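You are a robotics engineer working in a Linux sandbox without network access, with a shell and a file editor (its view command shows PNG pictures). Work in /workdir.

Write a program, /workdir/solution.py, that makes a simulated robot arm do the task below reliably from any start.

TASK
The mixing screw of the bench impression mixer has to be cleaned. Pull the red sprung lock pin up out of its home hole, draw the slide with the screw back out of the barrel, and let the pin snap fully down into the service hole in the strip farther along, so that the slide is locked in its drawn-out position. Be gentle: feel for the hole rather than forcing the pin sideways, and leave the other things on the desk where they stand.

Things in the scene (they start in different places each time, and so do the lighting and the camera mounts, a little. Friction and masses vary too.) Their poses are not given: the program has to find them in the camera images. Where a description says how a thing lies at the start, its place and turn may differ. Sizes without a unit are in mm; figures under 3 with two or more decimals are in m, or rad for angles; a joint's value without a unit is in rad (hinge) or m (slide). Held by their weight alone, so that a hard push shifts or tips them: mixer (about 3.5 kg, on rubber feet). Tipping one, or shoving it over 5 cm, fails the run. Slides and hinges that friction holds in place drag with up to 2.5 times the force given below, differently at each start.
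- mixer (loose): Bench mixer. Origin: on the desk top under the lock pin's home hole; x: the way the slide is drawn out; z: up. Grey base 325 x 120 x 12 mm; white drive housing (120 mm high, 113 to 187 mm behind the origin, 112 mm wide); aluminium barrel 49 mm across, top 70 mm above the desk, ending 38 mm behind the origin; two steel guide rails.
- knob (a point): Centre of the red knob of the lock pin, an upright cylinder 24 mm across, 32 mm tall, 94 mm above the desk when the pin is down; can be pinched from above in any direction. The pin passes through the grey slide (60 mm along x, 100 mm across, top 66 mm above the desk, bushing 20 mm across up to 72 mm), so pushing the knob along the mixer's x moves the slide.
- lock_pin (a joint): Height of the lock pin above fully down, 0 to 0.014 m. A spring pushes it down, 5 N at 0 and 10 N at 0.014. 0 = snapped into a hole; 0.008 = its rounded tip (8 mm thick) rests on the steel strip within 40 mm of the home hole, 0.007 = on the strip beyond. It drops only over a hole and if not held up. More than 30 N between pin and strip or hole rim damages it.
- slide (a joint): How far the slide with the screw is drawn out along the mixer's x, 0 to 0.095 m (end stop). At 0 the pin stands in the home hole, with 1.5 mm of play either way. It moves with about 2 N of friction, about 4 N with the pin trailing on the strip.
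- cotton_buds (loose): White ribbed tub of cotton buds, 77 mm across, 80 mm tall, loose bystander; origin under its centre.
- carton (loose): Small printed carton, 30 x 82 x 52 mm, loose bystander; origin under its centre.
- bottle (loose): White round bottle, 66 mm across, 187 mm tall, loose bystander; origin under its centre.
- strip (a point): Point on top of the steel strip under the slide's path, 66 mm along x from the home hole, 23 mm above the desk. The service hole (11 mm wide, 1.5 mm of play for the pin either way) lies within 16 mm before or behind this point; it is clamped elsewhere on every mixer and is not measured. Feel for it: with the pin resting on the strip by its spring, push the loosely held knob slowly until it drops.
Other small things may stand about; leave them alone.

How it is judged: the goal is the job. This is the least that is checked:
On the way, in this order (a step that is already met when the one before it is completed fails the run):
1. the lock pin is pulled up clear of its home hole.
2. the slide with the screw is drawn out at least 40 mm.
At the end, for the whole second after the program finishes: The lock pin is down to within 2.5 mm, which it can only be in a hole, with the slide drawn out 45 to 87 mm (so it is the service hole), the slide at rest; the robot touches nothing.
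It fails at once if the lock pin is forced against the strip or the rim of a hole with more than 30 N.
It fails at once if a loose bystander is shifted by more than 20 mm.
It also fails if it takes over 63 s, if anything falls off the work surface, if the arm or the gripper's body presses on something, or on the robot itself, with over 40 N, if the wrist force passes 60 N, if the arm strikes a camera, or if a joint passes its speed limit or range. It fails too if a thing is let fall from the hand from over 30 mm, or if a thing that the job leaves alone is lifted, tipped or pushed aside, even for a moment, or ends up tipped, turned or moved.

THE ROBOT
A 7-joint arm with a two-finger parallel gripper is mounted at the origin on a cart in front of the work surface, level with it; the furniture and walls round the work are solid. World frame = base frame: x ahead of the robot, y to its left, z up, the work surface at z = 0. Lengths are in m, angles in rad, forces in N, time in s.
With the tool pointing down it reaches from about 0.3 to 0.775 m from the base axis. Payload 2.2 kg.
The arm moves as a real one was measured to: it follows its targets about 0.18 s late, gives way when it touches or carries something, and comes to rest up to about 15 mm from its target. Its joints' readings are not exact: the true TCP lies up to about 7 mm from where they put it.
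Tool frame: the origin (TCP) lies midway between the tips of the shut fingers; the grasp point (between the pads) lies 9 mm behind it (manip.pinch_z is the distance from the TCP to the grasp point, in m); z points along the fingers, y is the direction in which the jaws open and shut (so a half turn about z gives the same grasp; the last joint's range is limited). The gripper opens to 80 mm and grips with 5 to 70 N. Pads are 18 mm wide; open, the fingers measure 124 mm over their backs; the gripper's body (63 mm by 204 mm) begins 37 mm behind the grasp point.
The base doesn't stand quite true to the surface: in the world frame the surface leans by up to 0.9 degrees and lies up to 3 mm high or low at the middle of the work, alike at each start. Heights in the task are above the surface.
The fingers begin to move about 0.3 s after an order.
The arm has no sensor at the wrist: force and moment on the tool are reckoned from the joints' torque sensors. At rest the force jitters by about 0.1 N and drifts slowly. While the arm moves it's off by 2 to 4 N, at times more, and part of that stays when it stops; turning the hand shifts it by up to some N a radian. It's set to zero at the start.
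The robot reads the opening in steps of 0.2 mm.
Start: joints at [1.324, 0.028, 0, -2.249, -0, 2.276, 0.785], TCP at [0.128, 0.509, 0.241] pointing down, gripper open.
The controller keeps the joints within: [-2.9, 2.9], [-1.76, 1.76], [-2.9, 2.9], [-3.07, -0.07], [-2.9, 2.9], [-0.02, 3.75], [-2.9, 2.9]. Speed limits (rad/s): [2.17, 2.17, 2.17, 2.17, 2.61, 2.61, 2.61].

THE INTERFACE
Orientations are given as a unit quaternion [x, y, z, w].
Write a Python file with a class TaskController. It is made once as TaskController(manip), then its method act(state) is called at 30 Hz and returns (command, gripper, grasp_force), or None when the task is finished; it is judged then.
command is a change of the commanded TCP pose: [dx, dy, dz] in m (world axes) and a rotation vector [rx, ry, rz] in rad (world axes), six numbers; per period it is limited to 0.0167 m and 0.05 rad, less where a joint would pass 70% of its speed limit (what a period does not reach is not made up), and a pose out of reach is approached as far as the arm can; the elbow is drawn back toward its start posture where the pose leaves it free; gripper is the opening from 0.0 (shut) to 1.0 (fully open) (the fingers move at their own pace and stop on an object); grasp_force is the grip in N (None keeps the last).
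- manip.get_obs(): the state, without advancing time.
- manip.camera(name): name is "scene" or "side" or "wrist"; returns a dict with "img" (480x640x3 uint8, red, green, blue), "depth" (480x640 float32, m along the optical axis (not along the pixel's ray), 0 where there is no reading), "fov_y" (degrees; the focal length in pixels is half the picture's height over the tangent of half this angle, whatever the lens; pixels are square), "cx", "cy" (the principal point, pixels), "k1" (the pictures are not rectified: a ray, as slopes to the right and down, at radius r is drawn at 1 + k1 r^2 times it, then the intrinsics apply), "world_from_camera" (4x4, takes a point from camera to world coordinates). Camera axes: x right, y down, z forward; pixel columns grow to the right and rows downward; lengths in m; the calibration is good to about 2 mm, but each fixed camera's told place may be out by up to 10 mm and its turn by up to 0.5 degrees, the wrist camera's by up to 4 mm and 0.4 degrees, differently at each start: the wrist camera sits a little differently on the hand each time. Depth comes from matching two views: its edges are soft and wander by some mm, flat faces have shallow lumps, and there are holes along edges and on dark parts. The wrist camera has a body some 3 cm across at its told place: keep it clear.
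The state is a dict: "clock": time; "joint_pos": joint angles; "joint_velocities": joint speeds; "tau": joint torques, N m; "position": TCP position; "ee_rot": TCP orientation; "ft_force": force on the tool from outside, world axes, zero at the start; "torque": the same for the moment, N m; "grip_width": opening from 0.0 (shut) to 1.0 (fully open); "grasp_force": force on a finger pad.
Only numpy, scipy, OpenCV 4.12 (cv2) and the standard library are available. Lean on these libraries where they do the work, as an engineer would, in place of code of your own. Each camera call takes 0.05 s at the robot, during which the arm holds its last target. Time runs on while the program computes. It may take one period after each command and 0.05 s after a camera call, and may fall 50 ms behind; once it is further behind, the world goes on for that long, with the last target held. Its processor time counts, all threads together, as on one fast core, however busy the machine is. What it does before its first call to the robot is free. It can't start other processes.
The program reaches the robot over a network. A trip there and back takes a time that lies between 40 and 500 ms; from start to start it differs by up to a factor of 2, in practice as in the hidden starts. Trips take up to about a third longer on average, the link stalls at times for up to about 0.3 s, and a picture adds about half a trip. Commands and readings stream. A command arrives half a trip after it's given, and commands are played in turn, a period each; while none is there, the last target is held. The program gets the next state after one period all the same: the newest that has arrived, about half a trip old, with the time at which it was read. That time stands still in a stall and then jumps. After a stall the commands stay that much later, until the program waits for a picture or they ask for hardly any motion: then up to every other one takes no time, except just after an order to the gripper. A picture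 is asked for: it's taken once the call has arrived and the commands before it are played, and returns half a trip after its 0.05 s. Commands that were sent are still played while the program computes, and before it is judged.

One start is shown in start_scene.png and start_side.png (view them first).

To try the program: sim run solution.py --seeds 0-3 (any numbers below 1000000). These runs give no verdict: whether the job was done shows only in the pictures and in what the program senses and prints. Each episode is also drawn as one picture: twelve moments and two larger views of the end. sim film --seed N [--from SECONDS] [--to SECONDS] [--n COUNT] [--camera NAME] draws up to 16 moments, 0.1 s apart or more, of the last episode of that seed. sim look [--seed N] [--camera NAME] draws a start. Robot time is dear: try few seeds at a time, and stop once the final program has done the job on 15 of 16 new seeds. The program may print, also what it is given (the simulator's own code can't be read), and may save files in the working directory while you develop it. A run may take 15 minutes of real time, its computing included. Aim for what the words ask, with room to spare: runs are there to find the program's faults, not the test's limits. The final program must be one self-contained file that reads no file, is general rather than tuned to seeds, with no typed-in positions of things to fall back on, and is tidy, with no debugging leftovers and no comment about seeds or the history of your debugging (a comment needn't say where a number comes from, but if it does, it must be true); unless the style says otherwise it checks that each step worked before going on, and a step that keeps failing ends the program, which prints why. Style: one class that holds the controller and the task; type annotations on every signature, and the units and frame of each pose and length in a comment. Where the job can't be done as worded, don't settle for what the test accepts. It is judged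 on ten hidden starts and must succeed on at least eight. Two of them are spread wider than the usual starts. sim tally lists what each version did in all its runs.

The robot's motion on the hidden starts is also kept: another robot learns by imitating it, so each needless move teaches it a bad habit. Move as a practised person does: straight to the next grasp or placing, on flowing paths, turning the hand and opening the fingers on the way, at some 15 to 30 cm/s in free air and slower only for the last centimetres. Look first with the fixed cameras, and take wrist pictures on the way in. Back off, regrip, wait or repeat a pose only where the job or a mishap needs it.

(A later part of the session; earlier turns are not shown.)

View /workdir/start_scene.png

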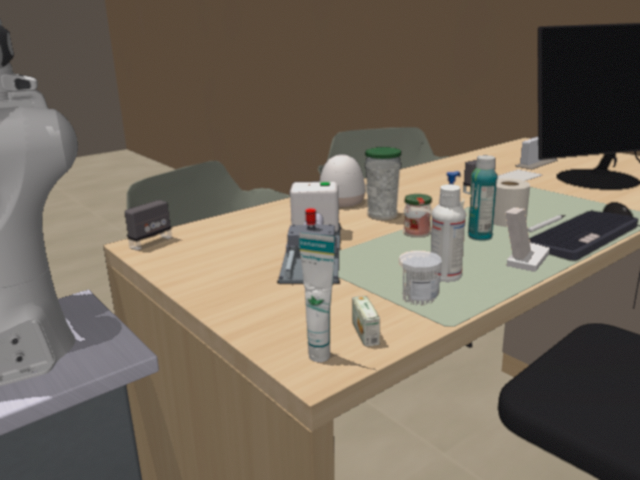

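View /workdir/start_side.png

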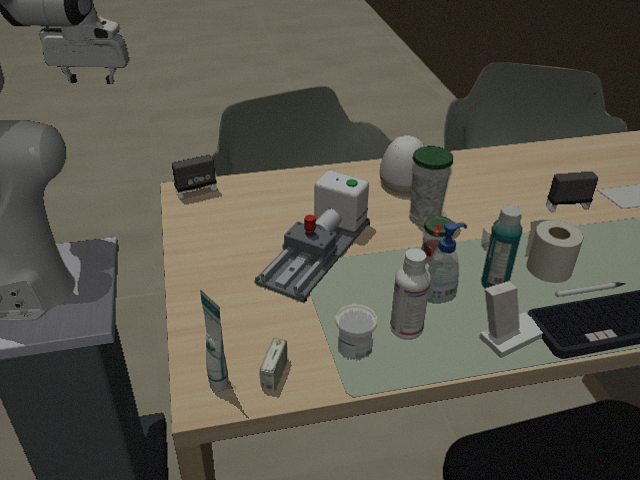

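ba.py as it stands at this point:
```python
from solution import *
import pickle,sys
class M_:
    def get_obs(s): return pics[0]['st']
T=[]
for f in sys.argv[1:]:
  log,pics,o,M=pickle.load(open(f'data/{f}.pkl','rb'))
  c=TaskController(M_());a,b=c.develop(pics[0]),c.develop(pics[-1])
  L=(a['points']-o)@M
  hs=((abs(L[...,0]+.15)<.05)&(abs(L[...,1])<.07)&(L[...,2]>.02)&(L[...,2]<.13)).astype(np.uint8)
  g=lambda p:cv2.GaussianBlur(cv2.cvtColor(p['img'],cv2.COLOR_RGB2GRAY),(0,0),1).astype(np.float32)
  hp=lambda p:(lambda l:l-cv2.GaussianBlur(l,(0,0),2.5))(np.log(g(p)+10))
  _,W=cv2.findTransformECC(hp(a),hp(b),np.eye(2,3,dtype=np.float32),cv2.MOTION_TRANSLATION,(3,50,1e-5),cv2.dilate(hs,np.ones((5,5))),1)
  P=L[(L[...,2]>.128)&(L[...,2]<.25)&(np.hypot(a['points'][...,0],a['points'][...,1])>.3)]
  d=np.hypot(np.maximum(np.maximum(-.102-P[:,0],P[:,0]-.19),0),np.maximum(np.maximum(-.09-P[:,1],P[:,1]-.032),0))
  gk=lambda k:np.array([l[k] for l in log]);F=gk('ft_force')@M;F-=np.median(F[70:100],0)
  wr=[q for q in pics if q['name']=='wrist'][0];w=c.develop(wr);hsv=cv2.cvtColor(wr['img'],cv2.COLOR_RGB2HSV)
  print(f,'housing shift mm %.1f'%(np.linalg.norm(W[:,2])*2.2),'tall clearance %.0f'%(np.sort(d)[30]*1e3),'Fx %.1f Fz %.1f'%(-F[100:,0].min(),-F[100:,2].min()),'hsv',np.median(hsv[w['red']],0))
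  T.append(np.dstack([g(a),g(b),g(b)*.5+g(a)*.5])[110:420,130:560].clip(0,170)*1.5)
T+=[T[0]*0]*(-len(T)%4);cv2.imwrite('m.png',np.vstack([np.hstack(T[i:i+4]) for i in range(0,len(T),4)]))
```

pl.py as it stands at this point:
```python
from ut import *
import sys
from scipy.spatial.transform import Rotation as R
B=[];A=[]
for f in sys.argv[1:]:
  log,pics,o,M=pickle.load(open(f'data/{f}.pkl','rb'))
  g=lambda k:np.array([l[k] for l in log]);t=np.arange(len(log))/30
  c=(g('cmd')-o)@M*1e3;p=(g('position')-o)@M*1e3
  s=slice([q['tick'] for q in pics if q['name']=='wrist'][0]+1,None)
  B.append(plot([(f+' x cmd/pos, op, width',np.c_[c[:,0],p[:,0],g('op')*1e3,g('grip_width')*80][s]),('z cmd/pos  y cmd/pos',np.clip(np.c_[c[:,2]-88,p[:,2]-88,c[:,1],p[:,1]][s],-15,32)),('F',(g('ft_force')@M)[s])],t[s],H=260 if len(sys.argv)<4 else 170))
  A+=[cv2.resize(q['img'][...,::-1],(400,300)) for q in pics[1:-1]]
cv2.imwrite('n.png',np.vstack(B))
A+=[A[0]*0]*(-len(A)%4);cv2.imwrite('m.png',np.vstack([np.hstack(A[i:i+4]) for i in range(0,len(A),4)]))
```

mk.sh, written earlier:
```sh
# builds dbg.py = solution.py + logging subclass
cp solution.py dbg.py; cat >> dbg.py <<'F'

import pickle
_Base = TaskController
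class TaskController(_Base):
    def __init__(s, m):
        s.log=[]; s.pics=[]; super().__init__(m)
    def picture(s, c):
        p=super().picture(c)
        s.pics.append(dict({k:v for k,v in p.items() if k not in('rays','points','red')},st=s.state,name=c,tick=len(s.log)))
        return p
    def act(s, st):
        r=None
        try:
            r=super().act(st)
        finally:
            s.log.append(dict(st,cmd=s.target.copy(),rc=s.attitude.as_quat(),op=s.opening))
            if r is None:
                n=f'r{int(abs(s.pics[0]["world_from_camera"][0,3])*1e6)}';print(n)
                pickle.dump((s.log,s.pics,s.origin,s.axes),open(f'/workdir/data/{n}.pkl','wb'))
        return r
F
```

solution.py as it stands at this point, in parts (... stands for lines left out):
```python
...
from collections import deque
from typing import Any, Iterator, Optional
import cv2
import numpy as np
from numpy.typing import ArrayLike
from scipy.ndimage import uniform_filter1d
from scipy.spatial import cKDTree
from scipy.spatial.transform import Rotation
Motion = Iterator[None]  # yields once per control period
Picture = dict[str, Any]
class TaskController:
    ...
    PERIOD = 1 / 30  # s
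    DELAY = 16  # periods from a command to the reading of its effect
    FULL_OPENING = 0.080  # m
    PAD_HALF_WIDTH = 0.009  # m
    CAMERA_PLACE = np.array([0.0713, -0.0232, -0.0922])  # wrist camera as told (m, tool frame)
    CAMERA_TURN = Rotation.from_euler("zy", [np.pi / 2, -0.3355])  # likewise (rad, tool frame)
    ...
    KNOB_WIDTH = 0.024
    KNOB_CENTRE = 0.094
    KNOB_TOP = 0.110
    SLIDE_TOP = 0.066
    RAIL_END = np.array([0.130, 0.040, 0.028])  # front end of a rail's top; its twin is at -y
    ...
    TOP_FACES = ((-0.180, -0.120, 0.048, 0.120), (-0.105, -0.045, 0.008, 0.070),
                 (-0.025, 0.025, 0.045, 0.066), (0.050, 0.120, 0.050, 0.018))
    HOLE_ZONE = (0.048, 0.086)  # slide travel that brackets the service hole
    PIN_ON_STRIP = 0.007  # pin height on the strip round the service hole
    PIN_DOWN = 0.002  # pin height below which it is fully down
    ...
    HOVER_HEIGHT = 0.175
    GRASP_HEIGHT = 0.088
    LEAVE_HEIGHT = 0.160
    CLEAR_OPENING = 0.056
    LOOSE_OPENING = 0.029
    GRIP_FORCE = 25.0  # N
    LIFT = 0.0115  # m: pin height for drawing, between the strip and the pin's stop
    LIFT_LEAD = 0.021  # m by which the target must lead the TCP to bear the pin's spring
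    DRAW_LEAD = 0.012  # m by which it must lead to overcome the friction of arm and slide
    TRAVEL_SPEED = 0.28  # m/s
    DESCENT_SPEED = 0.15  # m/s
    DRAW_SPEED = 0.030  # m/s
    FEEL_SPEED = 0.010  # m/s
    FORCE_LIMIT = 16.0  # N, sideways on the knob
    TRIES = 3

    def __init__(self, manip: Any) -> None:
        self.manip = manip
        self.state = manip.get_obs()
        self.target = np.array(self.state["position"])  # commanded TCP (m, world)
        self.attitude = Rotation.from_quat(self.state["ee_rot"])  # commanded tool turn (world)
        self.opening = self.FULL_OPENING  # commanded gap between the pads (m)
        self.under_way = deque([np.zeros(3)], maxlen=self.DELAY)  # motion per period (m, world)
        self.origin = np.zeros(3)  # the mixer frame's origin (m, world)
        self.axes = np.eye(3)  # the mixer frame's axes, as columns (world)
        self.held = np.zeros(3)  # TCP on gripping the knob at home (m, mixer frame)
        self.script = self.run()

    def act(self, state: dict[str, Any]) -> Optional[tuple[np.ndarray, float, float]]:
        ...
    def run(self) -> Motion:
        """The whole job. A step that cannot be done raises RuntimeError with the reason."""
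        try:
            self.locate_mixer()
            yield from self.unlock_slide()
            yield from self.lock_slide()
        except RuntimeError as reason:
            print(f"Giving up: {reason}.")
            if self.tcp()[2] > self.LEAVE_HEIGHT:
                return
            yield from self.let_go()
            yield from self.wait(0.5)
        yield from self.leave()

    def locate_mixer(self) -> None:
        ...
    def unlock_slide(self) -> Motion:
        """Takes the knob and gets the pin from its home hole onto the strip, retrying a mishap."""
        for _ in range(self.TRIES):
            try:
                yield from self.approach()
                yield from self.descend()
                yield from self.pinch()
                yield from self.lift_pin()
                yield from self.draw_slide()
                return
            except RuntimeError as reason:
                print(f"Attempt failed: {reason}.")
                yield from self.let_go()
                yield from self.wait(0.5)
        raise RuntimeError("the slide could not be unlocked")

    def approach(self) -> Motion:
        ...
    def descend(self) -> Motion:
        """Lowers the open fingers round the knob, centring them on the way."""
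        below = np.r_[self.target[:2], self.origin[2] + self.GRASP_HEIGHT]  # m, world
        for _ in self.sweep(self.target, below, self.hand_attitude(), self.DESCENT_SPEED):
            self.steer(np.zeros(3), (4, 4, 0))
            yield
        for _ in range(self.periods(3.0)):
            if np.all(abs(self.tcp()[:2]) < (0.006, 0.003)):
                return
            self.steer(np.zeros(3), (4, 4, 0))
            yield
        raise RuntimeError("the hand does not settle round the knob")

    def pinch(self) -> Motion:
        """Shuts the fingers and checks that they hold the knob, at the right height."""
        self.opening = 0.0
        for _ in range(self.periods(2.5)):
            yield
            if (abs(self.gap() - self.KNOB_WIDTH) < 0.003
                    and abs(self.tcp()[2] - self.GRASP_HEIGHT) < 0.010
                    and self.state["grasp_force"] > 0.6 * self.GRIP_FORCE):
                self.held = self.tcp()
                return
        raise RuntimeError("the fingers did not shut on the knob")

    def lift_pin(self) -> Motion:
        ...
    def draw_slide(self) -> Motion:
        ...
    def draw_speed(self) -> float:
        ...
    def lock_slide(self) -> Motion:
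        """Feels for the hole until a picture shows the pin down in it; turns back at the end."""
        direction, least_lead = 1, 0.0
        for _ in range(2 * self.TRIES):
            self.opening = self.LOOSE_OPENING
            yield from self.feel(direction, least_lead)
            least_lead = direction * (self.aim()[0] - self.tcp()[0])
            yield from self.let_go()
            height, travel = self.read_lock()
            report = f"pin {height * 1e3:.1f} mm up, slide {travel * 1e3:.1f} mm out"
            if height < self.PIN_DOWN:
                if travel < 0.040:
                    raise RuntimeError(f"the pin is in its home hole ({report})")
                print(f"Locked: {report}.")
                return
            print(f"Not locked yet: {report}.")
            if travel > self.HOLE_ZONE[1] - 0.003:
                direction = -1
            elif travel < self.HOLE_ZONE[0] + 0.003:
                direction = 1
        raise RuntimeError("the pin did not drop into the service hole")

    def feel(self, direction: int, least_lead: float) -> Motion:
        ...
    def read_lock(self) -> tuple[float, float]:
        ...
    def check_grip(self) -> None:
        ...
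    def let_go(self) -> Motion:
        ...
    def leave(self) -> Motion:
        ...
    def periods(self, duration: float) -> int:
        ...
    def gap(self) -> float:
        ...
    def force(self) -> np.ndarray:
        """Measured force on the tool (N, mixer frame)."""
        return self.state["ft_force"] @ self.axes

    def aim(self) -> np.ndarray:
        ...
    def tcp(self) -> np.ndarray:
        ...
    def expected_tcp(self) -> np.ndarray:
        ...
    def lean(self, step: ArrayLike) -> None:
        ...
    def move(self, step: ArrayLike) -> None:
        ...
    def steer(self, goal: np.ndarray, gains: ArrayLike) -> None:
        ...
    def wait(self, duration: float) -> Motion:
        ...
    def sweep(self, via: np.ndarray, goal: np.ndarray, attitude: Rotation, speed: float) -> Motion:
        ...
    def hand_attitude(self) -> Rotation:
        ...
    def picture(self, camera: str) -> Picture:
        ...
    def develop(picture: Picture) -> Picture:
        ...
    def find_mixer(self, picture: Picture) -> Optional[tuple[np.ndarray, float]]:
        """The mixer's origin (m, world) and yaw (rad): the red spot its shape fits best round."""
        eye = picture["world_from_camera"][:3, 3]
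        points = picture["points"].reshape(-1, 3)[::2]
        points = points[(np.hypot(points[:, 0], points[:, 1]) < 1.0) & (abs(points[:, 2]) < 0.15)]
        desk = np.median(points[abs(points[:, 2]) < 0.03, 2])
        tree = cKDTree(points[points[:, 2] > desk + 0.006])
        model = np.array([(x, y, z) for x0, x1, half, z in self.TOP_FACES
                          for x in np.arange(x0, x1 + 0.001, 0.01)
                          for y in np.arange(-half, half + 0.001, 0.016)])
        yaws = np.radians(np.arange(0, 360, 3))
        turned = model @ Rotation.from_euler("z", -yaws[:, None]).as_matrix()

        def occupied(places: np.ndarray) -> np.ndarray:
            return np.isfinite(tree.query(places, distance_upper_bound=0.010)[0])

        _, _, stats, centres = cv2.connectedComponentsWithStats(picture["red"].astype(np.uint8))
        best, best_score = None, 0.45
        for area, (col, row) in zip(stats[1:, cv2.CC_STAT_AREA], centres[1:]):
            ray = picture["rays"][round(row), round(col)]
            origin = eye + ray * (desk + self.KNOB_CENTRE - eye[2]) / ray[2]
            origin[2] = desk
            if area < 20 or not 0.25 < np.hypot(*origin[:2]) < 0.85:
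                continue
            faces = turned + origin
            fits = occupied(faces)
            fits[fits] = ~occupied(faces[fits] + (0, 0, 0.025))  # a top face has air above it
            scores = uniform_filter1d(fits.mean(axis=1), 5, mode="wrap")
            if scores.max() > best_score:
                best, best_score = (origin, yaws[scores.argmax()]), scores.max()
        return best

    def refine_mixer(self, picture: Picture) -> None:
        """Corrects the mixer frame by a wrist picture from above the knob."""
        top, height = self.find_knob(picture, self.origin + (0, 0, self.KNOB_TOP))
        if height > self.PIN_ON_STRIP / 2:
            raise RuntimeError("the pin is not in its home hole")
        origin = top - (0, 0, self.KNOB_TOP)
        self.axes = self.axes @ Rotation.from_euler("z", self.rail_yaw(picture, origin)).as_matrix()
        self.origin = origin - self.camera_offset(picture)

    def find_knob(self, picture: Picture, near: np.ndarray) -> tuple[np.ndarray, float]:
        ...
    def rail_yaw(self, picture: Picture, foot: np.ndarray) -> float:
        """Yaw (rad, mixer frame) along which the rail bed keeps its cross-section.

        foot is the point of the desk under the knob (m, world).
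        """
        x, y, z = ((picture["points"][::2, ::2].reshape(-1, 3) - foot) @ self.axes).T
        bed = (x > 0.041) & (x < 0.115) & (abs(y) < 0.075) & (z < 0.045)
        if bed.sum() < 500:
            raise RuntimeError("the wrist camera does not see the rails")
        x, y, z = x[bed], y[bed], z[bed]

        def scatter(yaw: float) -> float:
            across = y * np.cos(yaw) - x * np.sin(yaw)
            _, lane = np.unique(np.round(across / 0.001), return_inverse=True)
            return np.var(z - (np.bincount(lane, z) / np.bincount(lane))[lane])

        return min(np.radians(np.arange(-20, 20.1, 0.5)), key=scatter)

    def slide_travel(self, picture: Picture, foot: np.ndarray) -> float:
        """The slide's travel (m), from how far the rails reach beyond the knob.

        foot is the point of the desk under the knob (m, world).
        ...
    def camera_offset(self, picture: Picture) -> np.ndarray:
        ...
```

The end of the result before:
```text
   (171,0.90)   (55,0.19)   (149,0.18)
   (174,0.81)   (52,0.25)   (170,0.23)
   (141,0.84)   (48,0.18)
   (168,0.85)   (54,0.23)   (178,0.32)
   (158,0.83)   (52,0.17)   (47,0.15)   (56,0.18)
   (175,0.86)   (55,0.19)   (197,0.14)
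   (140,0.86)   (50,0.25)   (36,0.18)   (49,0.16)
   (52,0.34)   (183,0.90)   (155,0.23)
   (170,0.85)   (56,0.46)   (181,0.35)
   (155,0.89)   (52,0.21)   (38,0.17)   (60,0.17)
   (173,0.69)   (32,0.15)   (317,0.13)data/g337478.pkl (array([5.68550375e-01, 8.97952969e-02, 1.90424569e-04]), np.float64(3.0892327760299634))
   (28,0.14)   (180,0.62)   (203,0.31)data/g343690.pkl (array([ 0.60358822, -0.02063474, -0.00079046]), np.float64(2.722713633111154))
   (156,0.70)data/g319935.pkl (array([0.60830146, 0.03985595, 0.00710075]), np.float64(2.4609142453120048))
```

```bash
cd /workdir; sed -i 's/best, best_score = None, 0.45/best, best_score = None, 0.52/; s/np.arange(-20, 20.1, 0.5)/np.arange(-25, 25.1, 0.5)/' solution.py; sh mk.sh
cat dbg.py - > fa.py <<'E'
_B2=TaskController
class TaskController(_B2):
    n=0
    def find_mixer(s,p):
        s.n+=1
        return None if s.n==1 else super().find_mixer(p)
    def hand_attitude(s):
        j,d=s.axes[:,0],-s.axes[:,2]
        return Rotation.from_matrix(np.column_stack([np.cross(j,d),j,d]))
E
cat dbg.py - > fb.py <<'E'
_B2=TaskController
class TaskController(_B2):
    n=0;k=0
    def pinch(s):
        s.n+=1
        yield from super().pinch()
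        if s.n==1: raise RuntimeError('injected')
    def feel(s,d,l):
        s.k+=1
        for _ in super().feel(d,l):
            if s.k==1 and s.tcp()[0]>.054: return
            yield
E
cat dbg.py - > fc.py <<'E'
_B2=TaskController
class TaskController(_B2):
    def lift_pin(s):
        yield from super().lift_pin()
        while s.tcp()[0]<.066:
            s.move((.015/30,0,0)); s.steer(s.held+(0,0,s.LIFT),(0,0,2)); yield
E
sim run fa.py --seeds 8; sim run fb.py --seeds 2; sim run fc.py --seeds 1; python3 ba.py r347196 r343690 r337478; python3 pl.py r347196 r343690 r337478
```

View /workdir/n.png

```text
seed 8: ran (14.38 s, 0.11 s of it while the program computed)
  peaks (forces smoothed over 0.04 s; joint_speed as a share of its limit): {'wrist_N': 12.23, 'joint_speed': 0.2}
  printed:
      t 4.9 origin [0.515 0.096 0.008] yaw -160 coarse err [ 9. 14. -9.] 5.0 cam [ 1.4  0.6 -0. ] h0 -0.5 t0 0.3
    Attempt failed: the knob resists sideways.
    Attempt failed: the pin is not in its home hole.
    Attempt failed: the pin is not in its home hole.
    Giving up: the slide could not be unlocked.
    r347196
seed 8 drawn, picture: /workdir/pics/film_18_8.png
1 run
seed 2: ran (27.01 s, 0.58 s of it while the program computed)
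  peaks (forces smoothed over 0.04 s; joint_speed as a share of its limit): {'wrist_N': 11.35, 'joint_speed': 0.28}
  printed:
      t 3.8 origin [ 0.597 -0.053  0.006] yaw 172 coarse err [ 3. 15. -1.] 4.5 cam [-0.2 -2.4  0. ] h0 -0.1 t0 -0.9
    Attempt failed: injected.
      t 7.6 origin [ 0.599 -0.053  0.005] yaw 172 coarse err [-2.  0.  1.] -0.5 cam [ 0.  -2.4 -0. ] h0 -0.1 t0 0.8
      t 14.5 knob [57.  -2.8  5.8] mixer shift 2.6 tcp [58.4 -0.7 93.2] held [ 1.9  0.1 87.8]
    Not locked yet: pin 6.1 mm up, slide 53.5 mm out.
      t 17.9 knob [59.9 -3.   5.8] mixer shift 3.3 tcp [61.8 -1.9 92.3] held [ 1.9  0.1 87.8]
    Not locked yet: pin 6.0 mm up, slide 55.8 mm out.
      t 21.0 knob [63.5 -3.1  5.7] mixer shift 3.0 tcp [65.2 -2.4 92.3] held [ 1.9  0.1 87.8]
    Not locked yet: pin 6.0 mm up, slide 59.7 mm out.
      t 24.1 knob [70.  -3.  -0.7] mixer shift 2.8 tcp [70.8 -2.4 90.9] held [ 1.9  0.1 87.8]
    Locked: pin -0.3 mm up, slide 66.4 mm out.
    r343690
seed 2 drawn, picture: /workdir/pics/film_19_2.png
1 run
seed 1: ran (28.02 s, 0.55 s of it while the program computed)
  peaks (forces smoothed over 0.04 s; joint_speed as a share of its limit): {'wrist_N': 11.64, 'joint_speed': 0.3}
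  printed:
      t 3.3 origin [0.56  0.073 0.006] yaw -175 coarse err [-2. -5. -6.] 5.0 cam [-2.5 -1.   0. ] h0 0.1 t0 0.6
      t 13.7 knob [78.2 -3.4  5.6] mixer shift 2.9 tcp [80.5 -1.3 92.3] held [-0.3 -0.8 88.2]
    Not locked yet: pin 6.4 mm up, slide 74.7 mm out.
      t 16.0 knob [78.3 -3.4  5.5] mixer shift 2.6 tcp [80.4 -2.4 92.2] held [-0.3 -0.8 88.2]
    Not locked yet: pin 6.3 mm up, slide 75.0 mm out.
      t 18.1 knob [78.3 -3.4  5.5] mixer shift 2.7 tcp [80.4 -3.  92.2] held [-0.3 -0.8 88.2]
    Not locked yet: pin 6.3 mm up, slide 75.0 mm out.
      t 20.4 knob [78.2 -3.4  5.5] mixer shift 2.6 tcp [80.4 -3.2 92.2] held [-0.3 -0.8 88.2]
    Not locked yet: pin 6.3 mm up, slide 75.0 mm out.
      t 22.6 knob [78.4 -3.5  5.5] mixer shift 2.9 tcp [80.4 -3.4 92.2] held [-0.3 -0.8 88.2]
    Not locked yet: pin 6.3 mm up, slide 74.8 mm out.
      t 24.8 knob [78.4 -3.4  5.5] mixer shift 2.7 tcp [80.4 -3.6 92.2] held [-0.3 -0.8 88.2]
    Not locked yet: pin 6.3 mm up, slide 75.0 mm out.
    Giving up: the pin did not drop into the service hole.
    r337478
seed 1 drawn, picture: /workdir/pics/film_20_1.png
1 run
r347196 housing shift mm 0.3 tall clearance 218 Fx 12.3 Fz 11.4 hsv [  1. 201. 108.]
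r343690 housing shift mm 0.0 tall clearance 48 Fx 6.6 Fz 13.7 hsv [  1. 203. 112.]
r337478 housing shift mm 0.1 tall clearance 174 Fx 9.0 Fz 12.5 hsv [  1. 161. 103.]
[ WARN:0@2.558] global loadsave.cpp:1063 imwrite_ Unsupported depth image for selected encoder is fallbacked to CV_8U.
```

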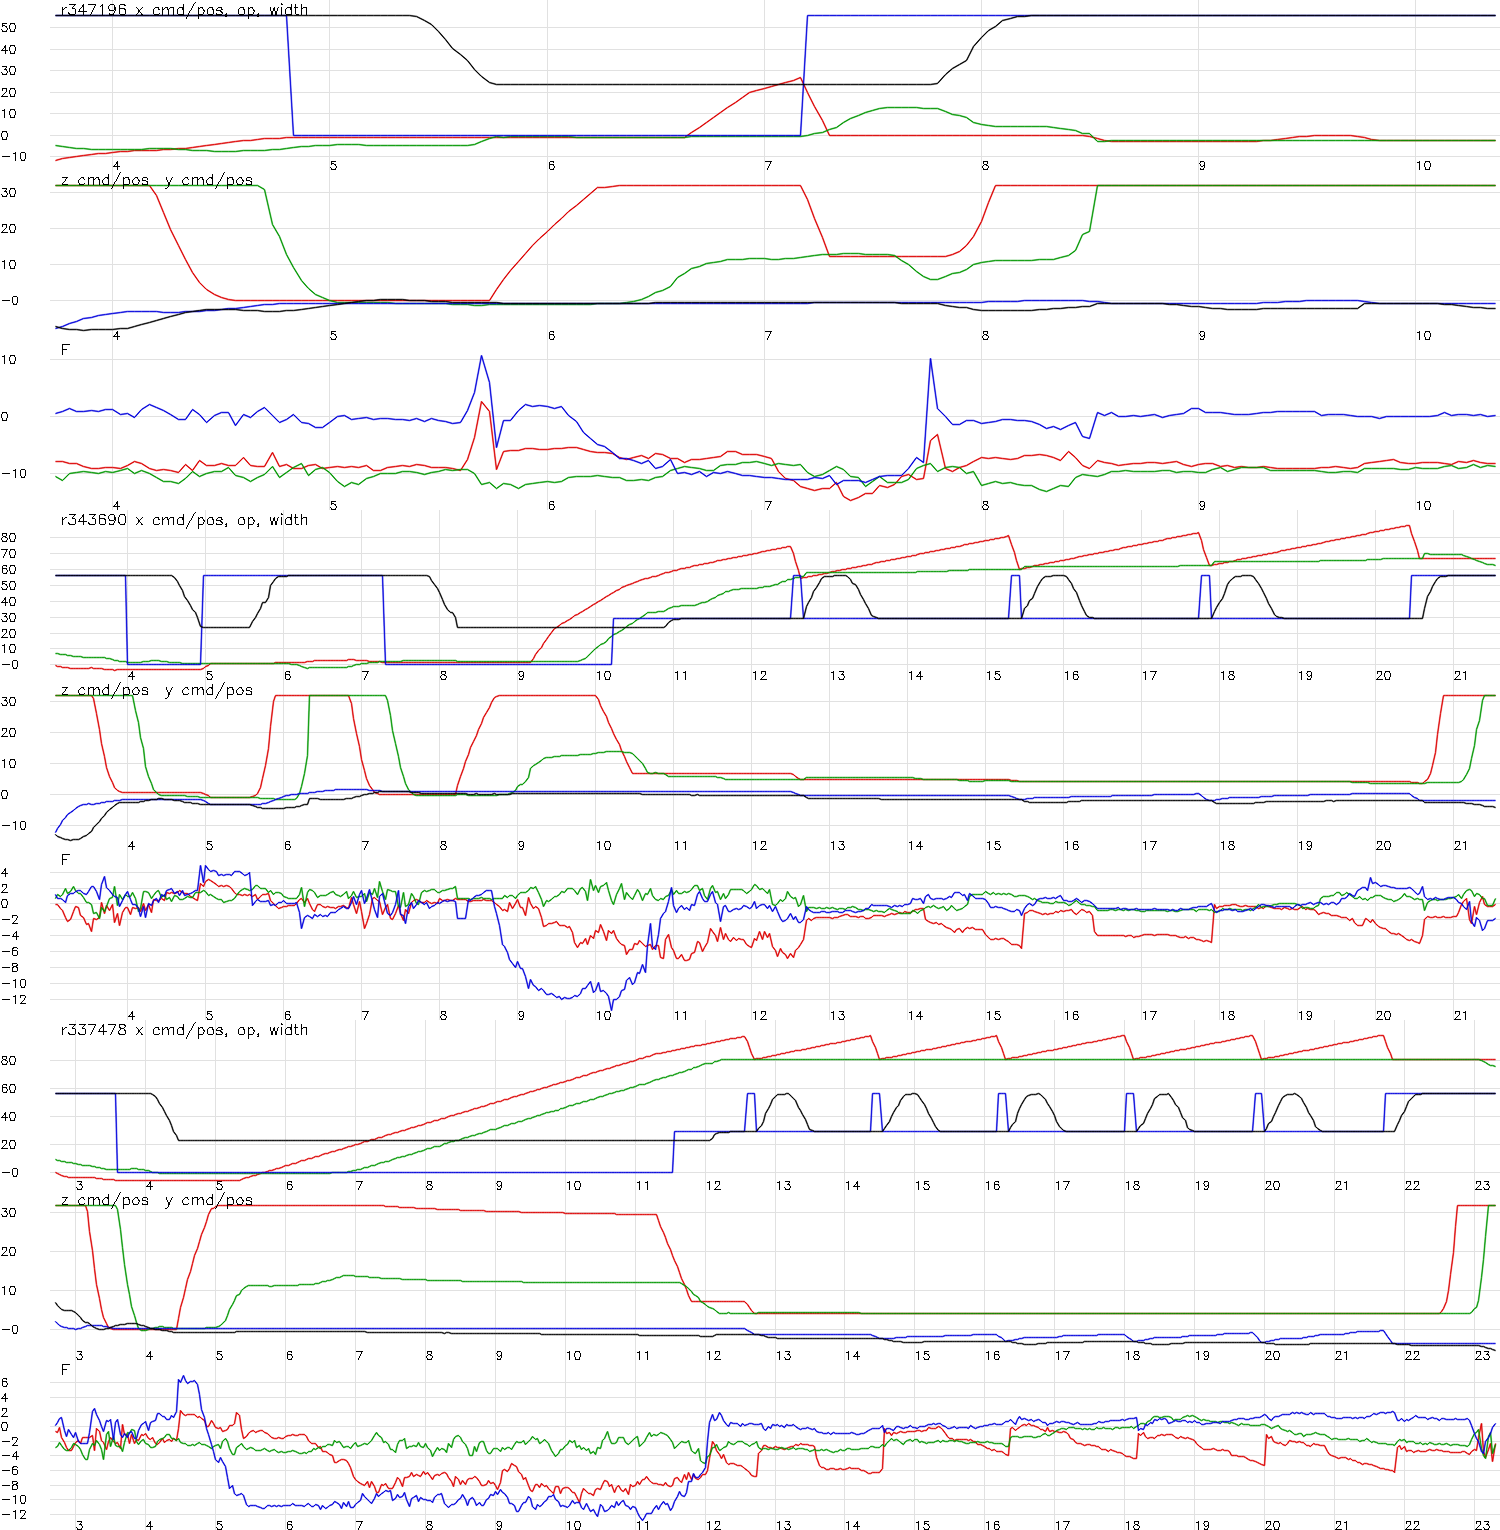

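```bash
cd /workdir; python3 - <<'E'
s=open('solution.py').read()
def rep(a,b):
    global s
    assert s.count(a)==1,a
    s=s.replace(a,b)
rep("""        self.held = np.zeros(3)""","""        self.force_zero = np.zeros(3)  # force reading with the hand free (N, world)
        self.held = np.zeros(3)""")
rep("""        return self.state["ft_force"] @ self.axes""","""        return (self.state["ft_force"] - self.force_zero) @ self.axes""")
rep("""centring them on the way.\"\"\"
""","""centring them and zeroing the force on the way.\"\"\"
""")
rep("""        for _ in self.sweep(self.target, below, self.hand_attitude(), self.DESCENT_SPEED):
            self.steer(np.zeros(3), (4, 4, 0))
            yield
""","""        forces = []
        for _ in self.sweep(self.target, below, self.hand_attitude(), self.DESCENT_SPEED):
            forces.append(self.state["ft_force"])
            self.steer(np.zeros(3), (4, 4, 0))
            yield
        self.force_zero = np.median(forces, axis=0)
""")
rep("""        for _ in range(self.periods(2.5)):
            yield
""","""        for period in range(self.periods(2.5)):
            if period < self.periods(0.4):  # the pads have not reached the knob yet
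                self.steer(np.zeros(3), (4, 0, 0))
            yield
""")
rep("""                yield from self.wait(0.5)
        raise RuntimeError("the slide could""","""                yield from self.wait(0.5)
            if self.tcp()[2] < self.KNOB_TOP and self.read_lock()[0] > self.PIN_ON_STRIP / 2:
                return  # the pin has come down on the strip all the same
        raise RuntimeError("the slide could""")
rep("""        top, height = self.find_knob(picture, self.origin + (0, 0, self.KNOB_TOP))
        if height > self.PIN_ON_STRIP / 2:
            raise RuntimeError("the pin is not in its home hole")
""","""        top, _ = self.find_knob(picture, self.origin + (0, 0, self.KNOB_TOP))
""")
rep("""            least_lead = direction * (self.aim()[0] - self.tcp()[0])
""","""            least_lead = direction * (self.aim()[0] - self.tcp()[0]) + self.FIRMER_LEAD
""")
rep("    TRAVEL_SPEED =","    FIRMER_LEAD = 0.007  # m more lead for the next push, if the slide stuck short of the hole\n    TRAVEL_SPEED =")
open('solution.py','w').write(s)
for n in 'abc':
    t=open(f'f{n}.py').read();open(f'tail{n}.txt','w').write(t[t.index('_B2=TaskController'):])
E
cat >> taila.txt <<'E'
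    q=0
    def check_grip(s):
        if s.tcp()[0]-s.held[0]>.004: raise RuntimeError('injected mid-draw')
E
sh mk.sh; for n in a b c; do cat dbg.py tail$n.txt > f$n.py; done
sim run fa.py --seeds 8; sim run fb.py --seeds 2; sim run fc.py --seeds 1; python3 ba.py r347196 r343690 r337478; python3 pl.py r347196 r343690 r337478
```

View /workdir/n.png

```text
seed 8: ran (19.87 s, 0.31 s of it while the program computed)
  peaks (forces smoothed over 0.04 s; joint_speed as a share of its limit): {'wrist_N': 12.25, 'joint_speed': 0.18}
  printed:
      t 4.9 origin [0.515 0.096 0.008] yaw -160 coarse err [ 9. 14. -9.] 5.0 cam [ 1.4  0.6 -0. ] h0 -0.5 t0 0.3
    Attempt failed: injected mid-draw.
      t 9.6 knob [17.4 -0.8  6.4] mixer shift -0.9 tcp [ 7.9 -2.6 99.5] held [-0.6 -0.5 86.4]
      t 17.0 knob [80.3 -1.6 -1.7] mixer shift 4.8 tcp [83.3 -1.3 93.1] held [-0.6 -0.5 86.4]
    Locked: pin -0.5 mm up, slide 75.2 mm out.
    r347196
seed 8 drawn, picture: /workdir/pics/film_21_8.png
1 run
seed 2: ran (23.67 s, 0.53 s of it while the program computed)
  peaks (forces smoothed over 0.04 s; joint_speed as a share of its limit): {'wrist_N': 11.33, 'joint_speed': 0.28}
  printed:
      t 3.8 origin [ 0.597 -0.053  0.006] yaw 172 coarse err [ 3. 15. -1.] 4.5 cam [-0.2 -2.4  0. ] h0 -0.1 t0 -0.9
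    Attempt failed: injected.
      t 6.9 knob [-0.6 -2.6 -0.6] mixer shift 1.4 tcp [-1.3 -4.5 85.7] held [-1.  -3.4 86.5]
      t 8.1 origin [ 0.599 -0.053  0.005] yaw 172 coarse err [-2.  0.  1.] -0.5 cam [ 0.  -2.5 -0. ] h0 -0.1 t0 1.3
      t 15.1 knob [57.1 -2.9  5.7] mixer shift 2.4 tcp [58.5 -0.6 93.2] held [ 2.   0.2 87.7]
    Not locked yet: pin 6.1 mm up, slide 53.4 mm out.
      t 20.9 knob [74.2 -3.1 -0.8] mixer shift 3.1 tcp [76.2 -1.9 91.1] held [ 2.   0.2 87.7]
    Locked: pin -0.3 mm up, slide 69.8 mm out.
    r343690
seed 2 drawn, picture: /workdir/pics/film_22_2.png
1 run
seed 1: ran (29.44 s, 0.44 s of it while the program computed)
  peaks (forces smoothed over 0.04 s; joint_speed as a share of its limit): {'wrist_N': 14.11, 'joint_speed': 0.3}
  printed:
      t 3.3 origin [0.56  0.073 0.006] yaw -175 coarse err [-2. -5. -6.] 5.0 cam [-2.5 -1.   0. ] h0 0.1 t0 0.6
      t 13.8 knob [77.8 -3.5  5.6] mixer shift 2.5 tcp [80.2 -1.3 93. ] held [-1.2 -0.8 88.9]
    Not locked yet: pin 6.4 mm up, slide 74.7 mm out.
      t 16.8 knob [79.3 -3.4  5.5] mixer shift 2.7 tcp [81.4 -2.5 92.9] held [-1.2 -0.8 88.9]
    Not locked yet: pin 6.3 mm up, slide 76.0 mm out.
      t 20.2 knob [87.8 -3.5  5.4] mixer shift 3.1 tcp [89.6 -3.2 92.4] held [-1.2 -0.8 88.9]
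    Not locked yet: pin 6.3 mm up, slide 84.1 mm out.
      t 26.8 knob [58.6 -2.8 -0.5] mixer shift 1.5 tcp [56.2 -2.3 93.1] held [-1.2 -0.8 88.9]
    Locked: pin -0.0 mm up, slide 56.5 mm out.
    r337478
seed 1 drawn, picture: /workdir/pics/film_23_1.png
1 run
r347196 housing shift mm 0.1 tall clearance 218 Fx 13.8 Fz 11.2 hsv [  1. 201. 108.]
r343690 housing shift mm 0.1 tall clearance 48 Fx 9.0 Fz 13.6 hsv [  1. 203. 112.]
r337478 housing shift mm 0.1 tall clearance 174 Fx 9.0 Fz 12.5 hsv [  1. 161. 103.]
[ WARN:0@1.687] global loadsave.cpp:1063 imwrite_ Unsupported depth image for selected encoder is fallbacked to CV_8U.
```

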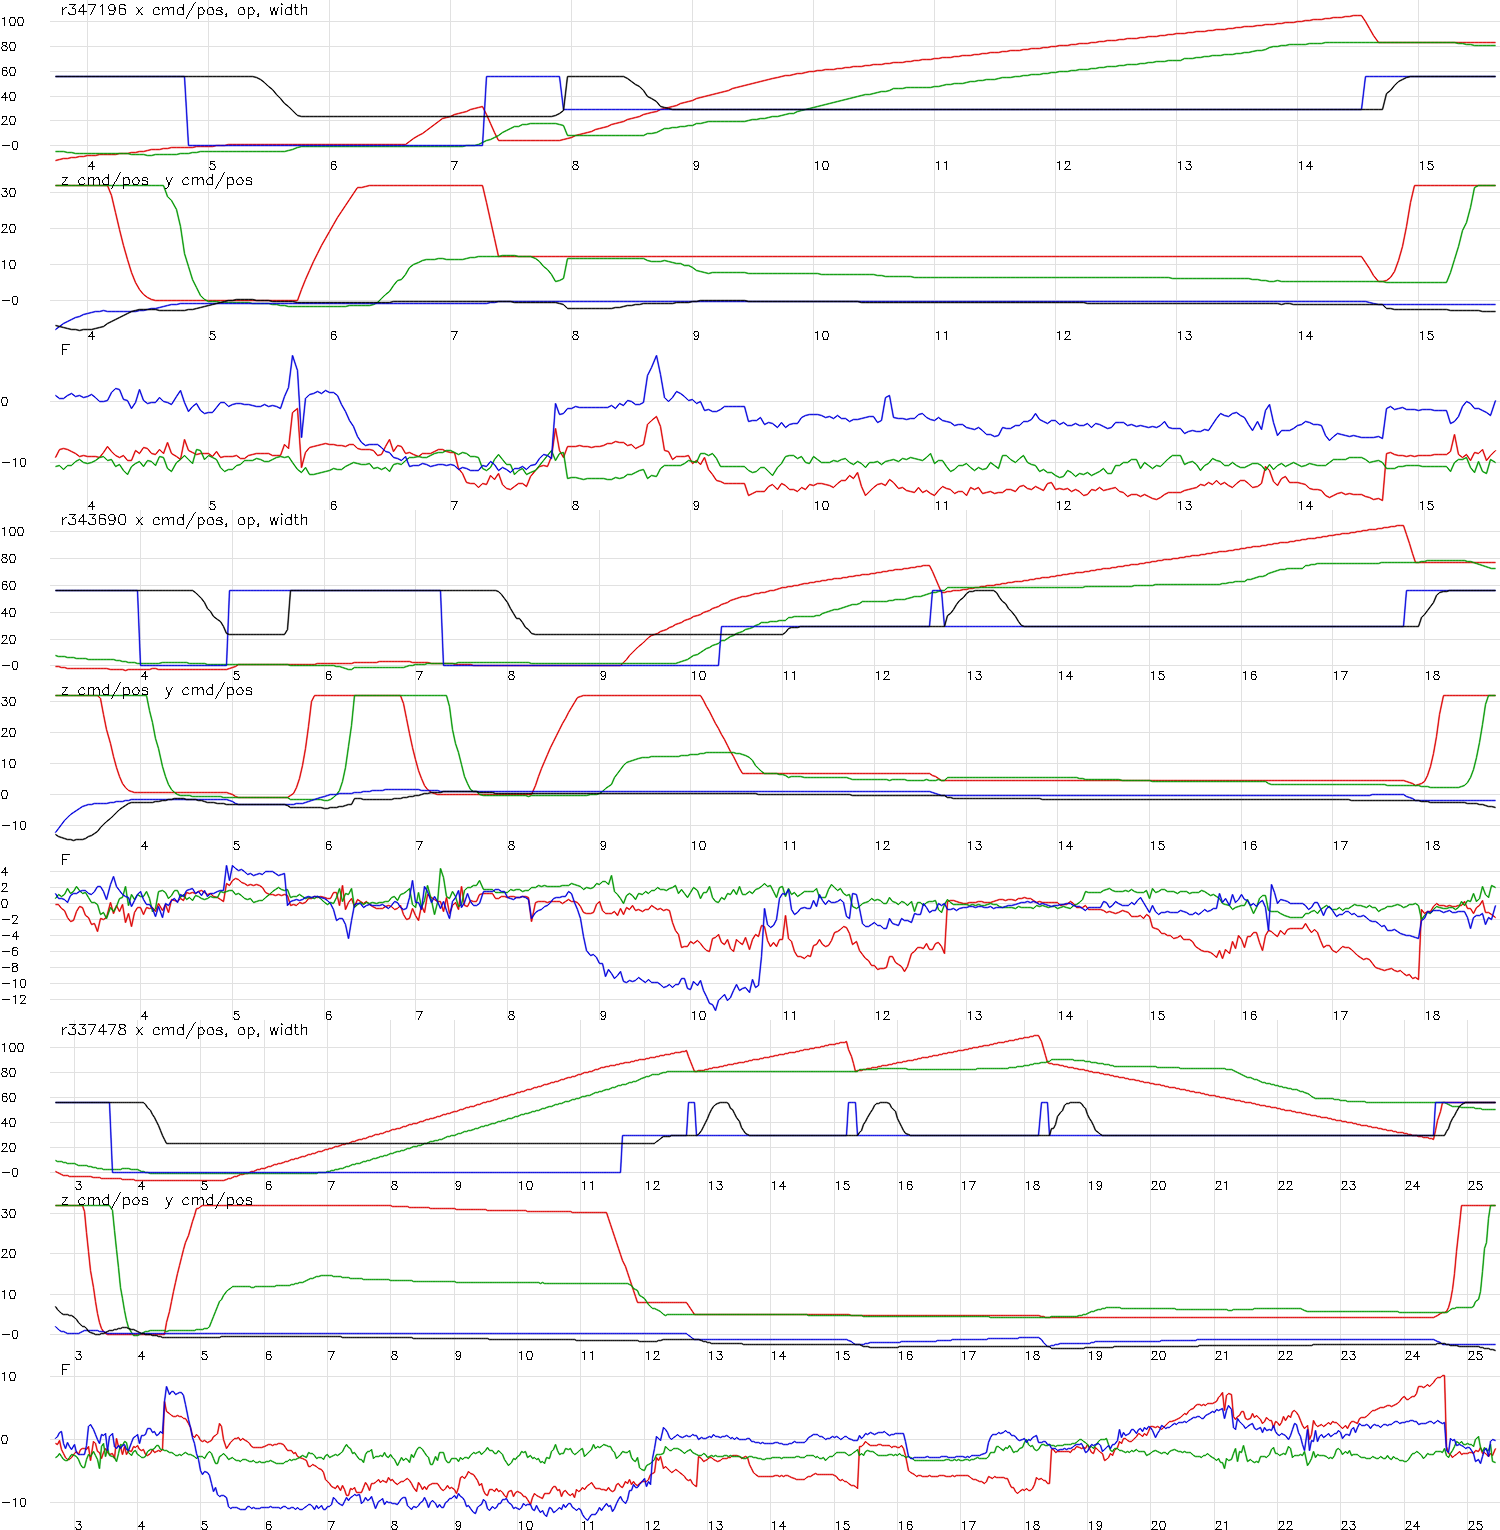

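```bash
cd /workdir; awk 'length>100' solution.py; sed -n 20,275p solution.py
```

```bash
cd /workdir; sim run solution.py --seeds 100-107 | tee f1.txt
```

```text
        """Lowers the open fingers round the knob, centring them and zeroing the force on the way."""
class TaskController:
    """Pinches the knob, lifts it, draws the slide and feels for the hole with loosened fingers.

    The jaws open along the draw, so that one pad can push the knob while the pin is free to drop.
    The arm is soft and its readings come late: loads are fed forward, and feedback allows for the
    commands that are still under way.
    """

    # The robot.
    PERIOD = 1 / 30  # s
    DELAY = 16  # periods from a command to the reading of its effect
    FULL_OPENING = 0.080  # m
    PAD_HALF_WIDTH = 0.009  # m
    CAMERA_PLACE = np.array([0.0713, -0.0232, -0.0922])  # wrist camera as told (m, tool frame)
    CAMERA_TURN = Rotation.from_euler("zy", [np.pi / 2, -0.3355])  # likewise (rad, tool frame)

    # The mixer (m, mixer frame, with the pin down in the home hole).
    KNOB_WIDTH = 0.024
    KNOB_CENTRE = 0.094
    KNOB_TOP = 0.110
    SLIDE_TOP = 0.066
    RAIL_END = np.array([0.130, 0.040, 0.028])  # front end of a rail's top; its twin is at -y
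    # Top faces of housing, barrel, slide and rail bed: x from, x to, half width, z.
    TOP_FACES = ((-0.180, -0.120, 0.048, 0.120), (-0.105, -0.045, 0.008, 0.070),
                 (-0.025, 0.025, 0.045, 0.066), (0.050, 0.120, 0.050, 0.018))
    HOLE_ZONE = (0.048, 0.086)  # slide travel that brackets the service hole
    PIN_ON_STRIP = 0.007  # pin height on the strip round the service hole
    PIN_DOWN = 0.002  # pin height below which it is fully down

    # The plan. Heights are those of the TCP (m, mixer frame); openings are pad to pad (m).
    HOVER_HEIGHT = 0.175
    GRASP_HEIGHT = 0.088
    LEAVE_HEIGHT = 0.160
    CLEAR_OPENING = 0.056
    LOOSE_OPENING = 0.029
    GRIP_FORCE = 25.0  # N
    LIFT = 0.0115  # m: pin height for drawing, between the strip and the pin's stop
    LIFT_LEAD = 0.021  # m by which the target must lead the TCP to bear the pin's spring
    DRAW_LEAD = 0.012  # m by which it must lead to overcome the friction of arm and slide
    FIRMER_LEAD = 0.007  # m more lead for the next push, if the slide stuck short of the hole
    TRAVEL_SPEED = 0.28  # m/s
    DESCENT_SPEED = 0.15  # m/s
    DRAW_SPEED = 0.030  # m/s
    FEEL_SPEED = 0.010  # m/s
    FORCE_LIMIT = 16.0  # N, sideways on the knob
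    TRIES = 3

    def __init__(self, manip: Any) -> None:
        self.manip = manip
        self.state = manip.get_obs()
        self.target = np.array(self.state["position"])  # commanded TCP (m, world)
        self.attitude = Rotation.from_quat(self.state["ee_rot"])  # commanded tool turn (world)
        self.opening = self.FULL_OPENING  # commanded gap between the pads (m)
        self.under_way = deque([np.zeros(3)], maxlen=self.DELAY)  # motion per period (m, world)
        self.origin = np.zeros(3)  # the mixer frame's origin (m, world)
        self.axes = np.eye(3)  # the mixer frame's axes, as columns (world)
        self.force_zero = np.zeros(3)  # force reading with the hand free (N, world)
        self.held = np.zeros(3)  # TCP on gripping the knob at home (m, mixer frame)
        self.script = self.run()

    def act(self, state: dict[str, Any]) -> Optional[tuple[np.ndarray, float, float]]:
        """Plays one period of the script; returns the change of pose (m and rad, world axes)."""
        self.state = state
        target, attitude = self.target, self.attitude
        self.under_way.append(np.zeros(3))
        try:
            next(self.script)
        except StopIteration:
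            return None
        command = np.r_[self.target - target, (self.attitude * attitude.inv()).as_rotvec()]
        return command, self.opening / self.FULL_OPENING, self.GRIP_FORCE

    # ------------------------------------------------------------------ the task

    def run(self) -> Motion:
        """The whole job. A step that cannot be done raises RuntimeError with the reason."""
        try:
            self.locate_mixer()
            yield from self.unlock_slide()
            yield from self.lock_slide()
        except RuntimeError as reason:
            print(f"Giving up: {reason}.")
            if self.tcp()[2] > self.LEAVE_HEIGHT:
                return
            yield from self.let_go()
            yield from self.wait(0.5)
        yield from self.leave()

    def locate_mixer(self) -> None:
        """Sets the mixer frame roughly, from the first fixed camera that shows the mixer."""
        for camera in ("side", "scene") * self.TRIES:
            found = self.find_mixer(self.picture(camera))
            if found is not None:
                self.origin, yaw = found
                self.axes = Rotation.from_euler("z", yaw).as_matrix()
                return
        raise RuntimeError("neither fixed camera shows the mixer")

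    def unlock_slide(self) -> Motion:
        """Takes the knob and gets the pin from its home hole onto the strip, retrying a mishap."""
        for _ in range(self.TRIES):
            try:
                yield from self.approach()
                yield from self.descend()
                yield from self.pinch()
                yield from self.lift_pin()
                yield from self.draw_slide()
                return
            except RuntimeError as reason:
                print(f"Attempt failed: {reason}.")
                yield from self.let_go()
                yield from self.wait(0.5)
            if self.tcp()[2] < self.KNOB_TOP and self.read_lock()[0] > self.PIN_ON_STRIP / 2:
                return  # the pin has come down on the strip all the same
        raise RuntimeError("the slide could not be unlocked")

    def approach(self) -> Motion:
        """Comes in over the knob and corrects the mixer frame by the wrist camera."""
        self.opening = self.CLEAR_OPENING
        hover = self.origin + (0, 0, self.HOVER_HEIGHT)  # m, world
        via = np.r_[hover[:2], max(self.target[2], hover[2])]  # m, world
        yield from self.sweep(via, hover, self.hand_attitude(), self.TRAVEL_SPEED)
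        self.refine_mixer(self.picture("wrist"))

    def descend(self) -> Motion:
        """Lowers the open fingers round the knob, centring them and zeroing the force on the way."""
        below = np.r_[self.target[:2], self.origin[2] + self.GRASP_HEIGHT]  # m, world
        forces = []
        for _ in self.sweep(self.target, below, self.hand_attitude(), self.DESCENT_SPEED):
            forces.append(self.state["ft_force"])
            self.steer(np.zeros(3), (4, 4, 0))
            yield
        self.force_zero = np.median(forces, axis=0)
        for _ in range(self.periods(3.0)):
            if np.all(abs(self.tcp()[:2]) < (0.006, 0.003)):
                return
            self.steer(np.zeros(3), (4, 4, 0))
            yield
        raise RuntimeError("the hand does not settle round the knob")

    def pinch(self) -> Motion:
        """Shuts the fingers and checks that they hold the knob, at the right height."""
        self.opening = 0.0
        for period in range(self.periods(2.5)):
            if period < self.periods(0.4):  # the pads have not reached the knob yet
                self.steer(np.zeros(3), (4, 0, 0))
            yield
            if (abs(self.gap() - self.KNOB_WIDTH) < 0.003
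                    and abs(self.tcp()[2] - self.GRASP_HEIGHT) < 0.010
                    and self.state["grasp_force"] > 0.6 * self.GRIP_FORCE):
                self.held = self.tcp()
                return
        raise RuntimeError("the fingers did not shut on the knob")

    def lift_pin(self) -> Motion:
        """Pulls the knob up until the pin's tip is above the strip."""
        ramp = self.periods(0.5)
        for period in range(self.periods(4.0)):
            self.check_grip()
            if period < ramp:
                self.lean((0, 0, self.LIFT_LEAD / ramp))
            elif self.tcp()[2] - self.held[2] > 0.009:
                return
            elif self.force()[2] < -20.0:
                break
            self.steer(self.held + (0, 0, self.LIFT), (0, 0, 4))
            yield
        raise RuntimeError("the pin does not come up out of its home hole")

    def draw_slide(self) -> Motion:
        """Draws the slide; past the home hole sets the pin on the strip and loosens the grip."""
        ramp = self.periods(0.3)
        for period in range(self.periods(4.0)):
            self.check_grip()
            if self.tcp()[0] - self.held[0] > 0.008:
                break
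            if period < ramp:
                self.lean((self.DRAW_LEAD / ramp, 0, 0))
            self.move((self.draw_speed() * self.PERIOD, 0, 0))
            self.steer(self.held + (0, 0, self.LIFT), (0, 0, 2))
            yield
        else:
            raise RuntimeError("the slide does not move")
        ramp = self.periods(0.5)
        drop = self.held[2] + self.PIN_ON_STRIP - self.aim()[2]  # m, of the target
        for period in range(ramp):
            if period >= ramp // 2:  # the fingers answer late, just as the pin touches down
                self.opening = self.LOOSE_OPENING
            self.move((self.draw_speed() * self.PERIOD, 0, 0))
            self.lean((0, 0, drop / ramp))
            yield

    def draw_speed(self) -> float:
        """Speed along the draw (m/s), easing to the feeling speed before the hole can come."""
        to_go = self.held[0] + self.HOLE_ZONE[0] - self.expected_tcp()[0]  # m
        return float(np.clip(2.0 * to_go, self.FEEL_SPEED, self.DRAW_SPEED))

    def lock_slide(self) -> Motion:
        """Feels for the hole until a picture shows the pin down in it; turns back at the end."""
        direction, least_lead = 1, 0.0
        for _ in range(2 * self.TRIES):
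            self.opening = self.LOOSE_OPENING
            yield from self.feel(direction, least_lead)
            least_lead = direction * (self.aim()[0] - self.tcp()[0]) + self.FIRMER_LEAD
            yield from self.let_go()
            height, travel = self.read_lock()
            report = f"pin {height * 1e3:.1f} mm up, slide {travel * 1e3:.1f} mm out"
            if height < self.PIN_DOWN:
                if travel < 0.040:
                    raise RuntimeError(f"the pin is in its home hole ({report})")
                print(f"Locked: {report}.")
                return
            print(f"Not locked yet: {report}.")
            if travel > self.HOLE_ZONE[1] - 0.003:
                direction = -1
            elif travel < self.HOLE_ZONE[0] + 0.003:
                direction = 1
        raise RuntimeError("the pin did not drop into the service hole")

    def feel(self, direction: int, least_lead: float) -> Motion:
        """Pushes the loose knob along +x or -x until it sticks or has crossed the hole's zone.

        The arm is so soft that a caught pin stops the hand well before the force has grown.
        A stop counts only while the target leads the TCP by least_lead (m) or more.
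        """
        slack = direction * (self.LOOSE_OPENING - self.KNOB_WIDTH) / 2  # knob behind the TCP (m)
        first, last = self.HOLE_ZONE[::direction]
        window = 0.4  # s
        clocks, travels = [], []
        for _ in range(self.periods(12.0)):
            clock, travel = self.state["clock"], self.tcp()[0] - self.held[0] - slack
            clocks.append(clock)
            travels.append(travel)
            progress = direction * (travel - np.interp(clock - window, clocks, travels))
            stuck = (clock - clocks[0] > window and progress < 0.25 * self.FEEL_SPEED * window
                     and direction * (travel - first) > 0
                     and direction * (self.aim()[0] - self.tcp()[0]) >= least_lead)
            if stuck or direction * (travel - last) > 0 or abs(self.force()[0]) > self.FORCE_LIMIT:
                return
            self.move((direction * self.draw_speed() * self.PERIOD, 0, 0))
            if abs(self.expected_tcp()[1] - self.held[1]) > 0.002:
                self.steer(self.held, (0, 1.5, 0))
            yield

    def read_lock(self) -> tuple[float, float]:
        """The pin's height and the slide's travel (m), by the wrist camera."""
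        for _ in range(self.TRIES):
            picture = self.picture("wrist")
            try:
                top, height = self.find_knob(picture, self.state["position"] + (0, 0, 0.02))
                return height, self.slide_travel(picture, top - (0, 0, self.KNOB_TOP + height))
            except RuntimeError as reason:
                print(f"Looking again: {reason}.")
        raise RuntimeError("the lock cannot be checked")

    def check_grip(self) -> None:
```

```text
seed 100: ran (16.84 s, 0.23 s of it while the program computed)
  peaks (forces smoothed over 0.04 s; joint_speed as a share of its limit): {'wrist_N': 10.89, 'joint_speed': 0.27}
  printed:
    Locked: pin -0.7 mm up, slide 80.9 mm out.
seed 101: ran (15.19 s, 0.13 s of it while the program computed)
  peaks (forces smoothed over 0.04 s; joint_speed as a share of its limit): {'wrist_N': 12.26, 'joint_speed': 0.4}
  printed:
    Locked: pin 0.0 mm up, slide 60.5 mm out.
seed 102: ran (16.2 s, 0.16 s of it while the program computed)
  peaks (forces smoothed over 0.04 s; joint_speed as a share of its limit): {'wrist_N': 14.1, 'joint_speed': 0.35}
  printed:
    Locked: pin -0.4 mm up, slide 72.4 mm out.
seed 103: ran (17.88 s, 0.19 s of it while the program computed)
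  peaks (forces smoothed over 0.04 s; joint_speed as a share of its limit): {'wrist_N': 15.58, 'joint_speed': 0.38}
  printed:
    Locked: pin -0.3 mm up, slide 77.6 mm out.
seed 104: ran (13.6 s, 0.12 s of it while the program computed)
  peaks (forces smoothed over 0.04 s; joint_speed as a share of its limit): {'wrist_N': 11.5, 'joint_speed': 0.24}
  printed:
    Locked: pin -0.7 mm up, slide 62.8 mm out.
seed 105: ran (14.78 s, 0.17 s of it while the program computed)
  peaks (forces smoothed over 0.04 s; joint_speed as a share of its limit): {'wrist_N': 12.61, 'joint_speed': 0.32}
  printed:
    Locked: pin -0.5 mm up, slide 64.1 mm out.
seed 106: ran (16.97 s, 0.14 s of it while the program computed)
  peaks (forces smoothed over 0.04 s; joint_speed as a share of its limit): {'wrist_N': 11.67, 'joint_speed': 0.34}
  printed:
    Locked: pin -0.4 mm up, slide 80.2 mm out.
seed 107: ran (14.64 s, 0.12 s of it while the program computed)
  peaks (forces smoothed over 0.04 s; joint_speed as a share of its limit): {'wrist_N': 13.04, 'joint_speed': 0.44}
  printed:
    Locked: pin -0.1 mm up, slide 65.6 mm out.
seed 100 drawn, picture: /workdir/pics/film_31_100.png
seed 101 drawn, picture: /workdir/pics/film_31_101.png
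seed 102 drawn, picture: /workdir/pics/film_31_102.png
seed 103 drawn, picture: /workdir/pics/film_31_103.png
seed 104 drawn, picture: /workdir/pics/film_31_104.png
seed 105 drawn, picture: /workdir/pics/film_31_105.png
seed 106 drawn, picture: /workdir/pics/film_31_106.png
seed 107 drawn, picture: /workdir/pics/film_31_107.png
8 run
```

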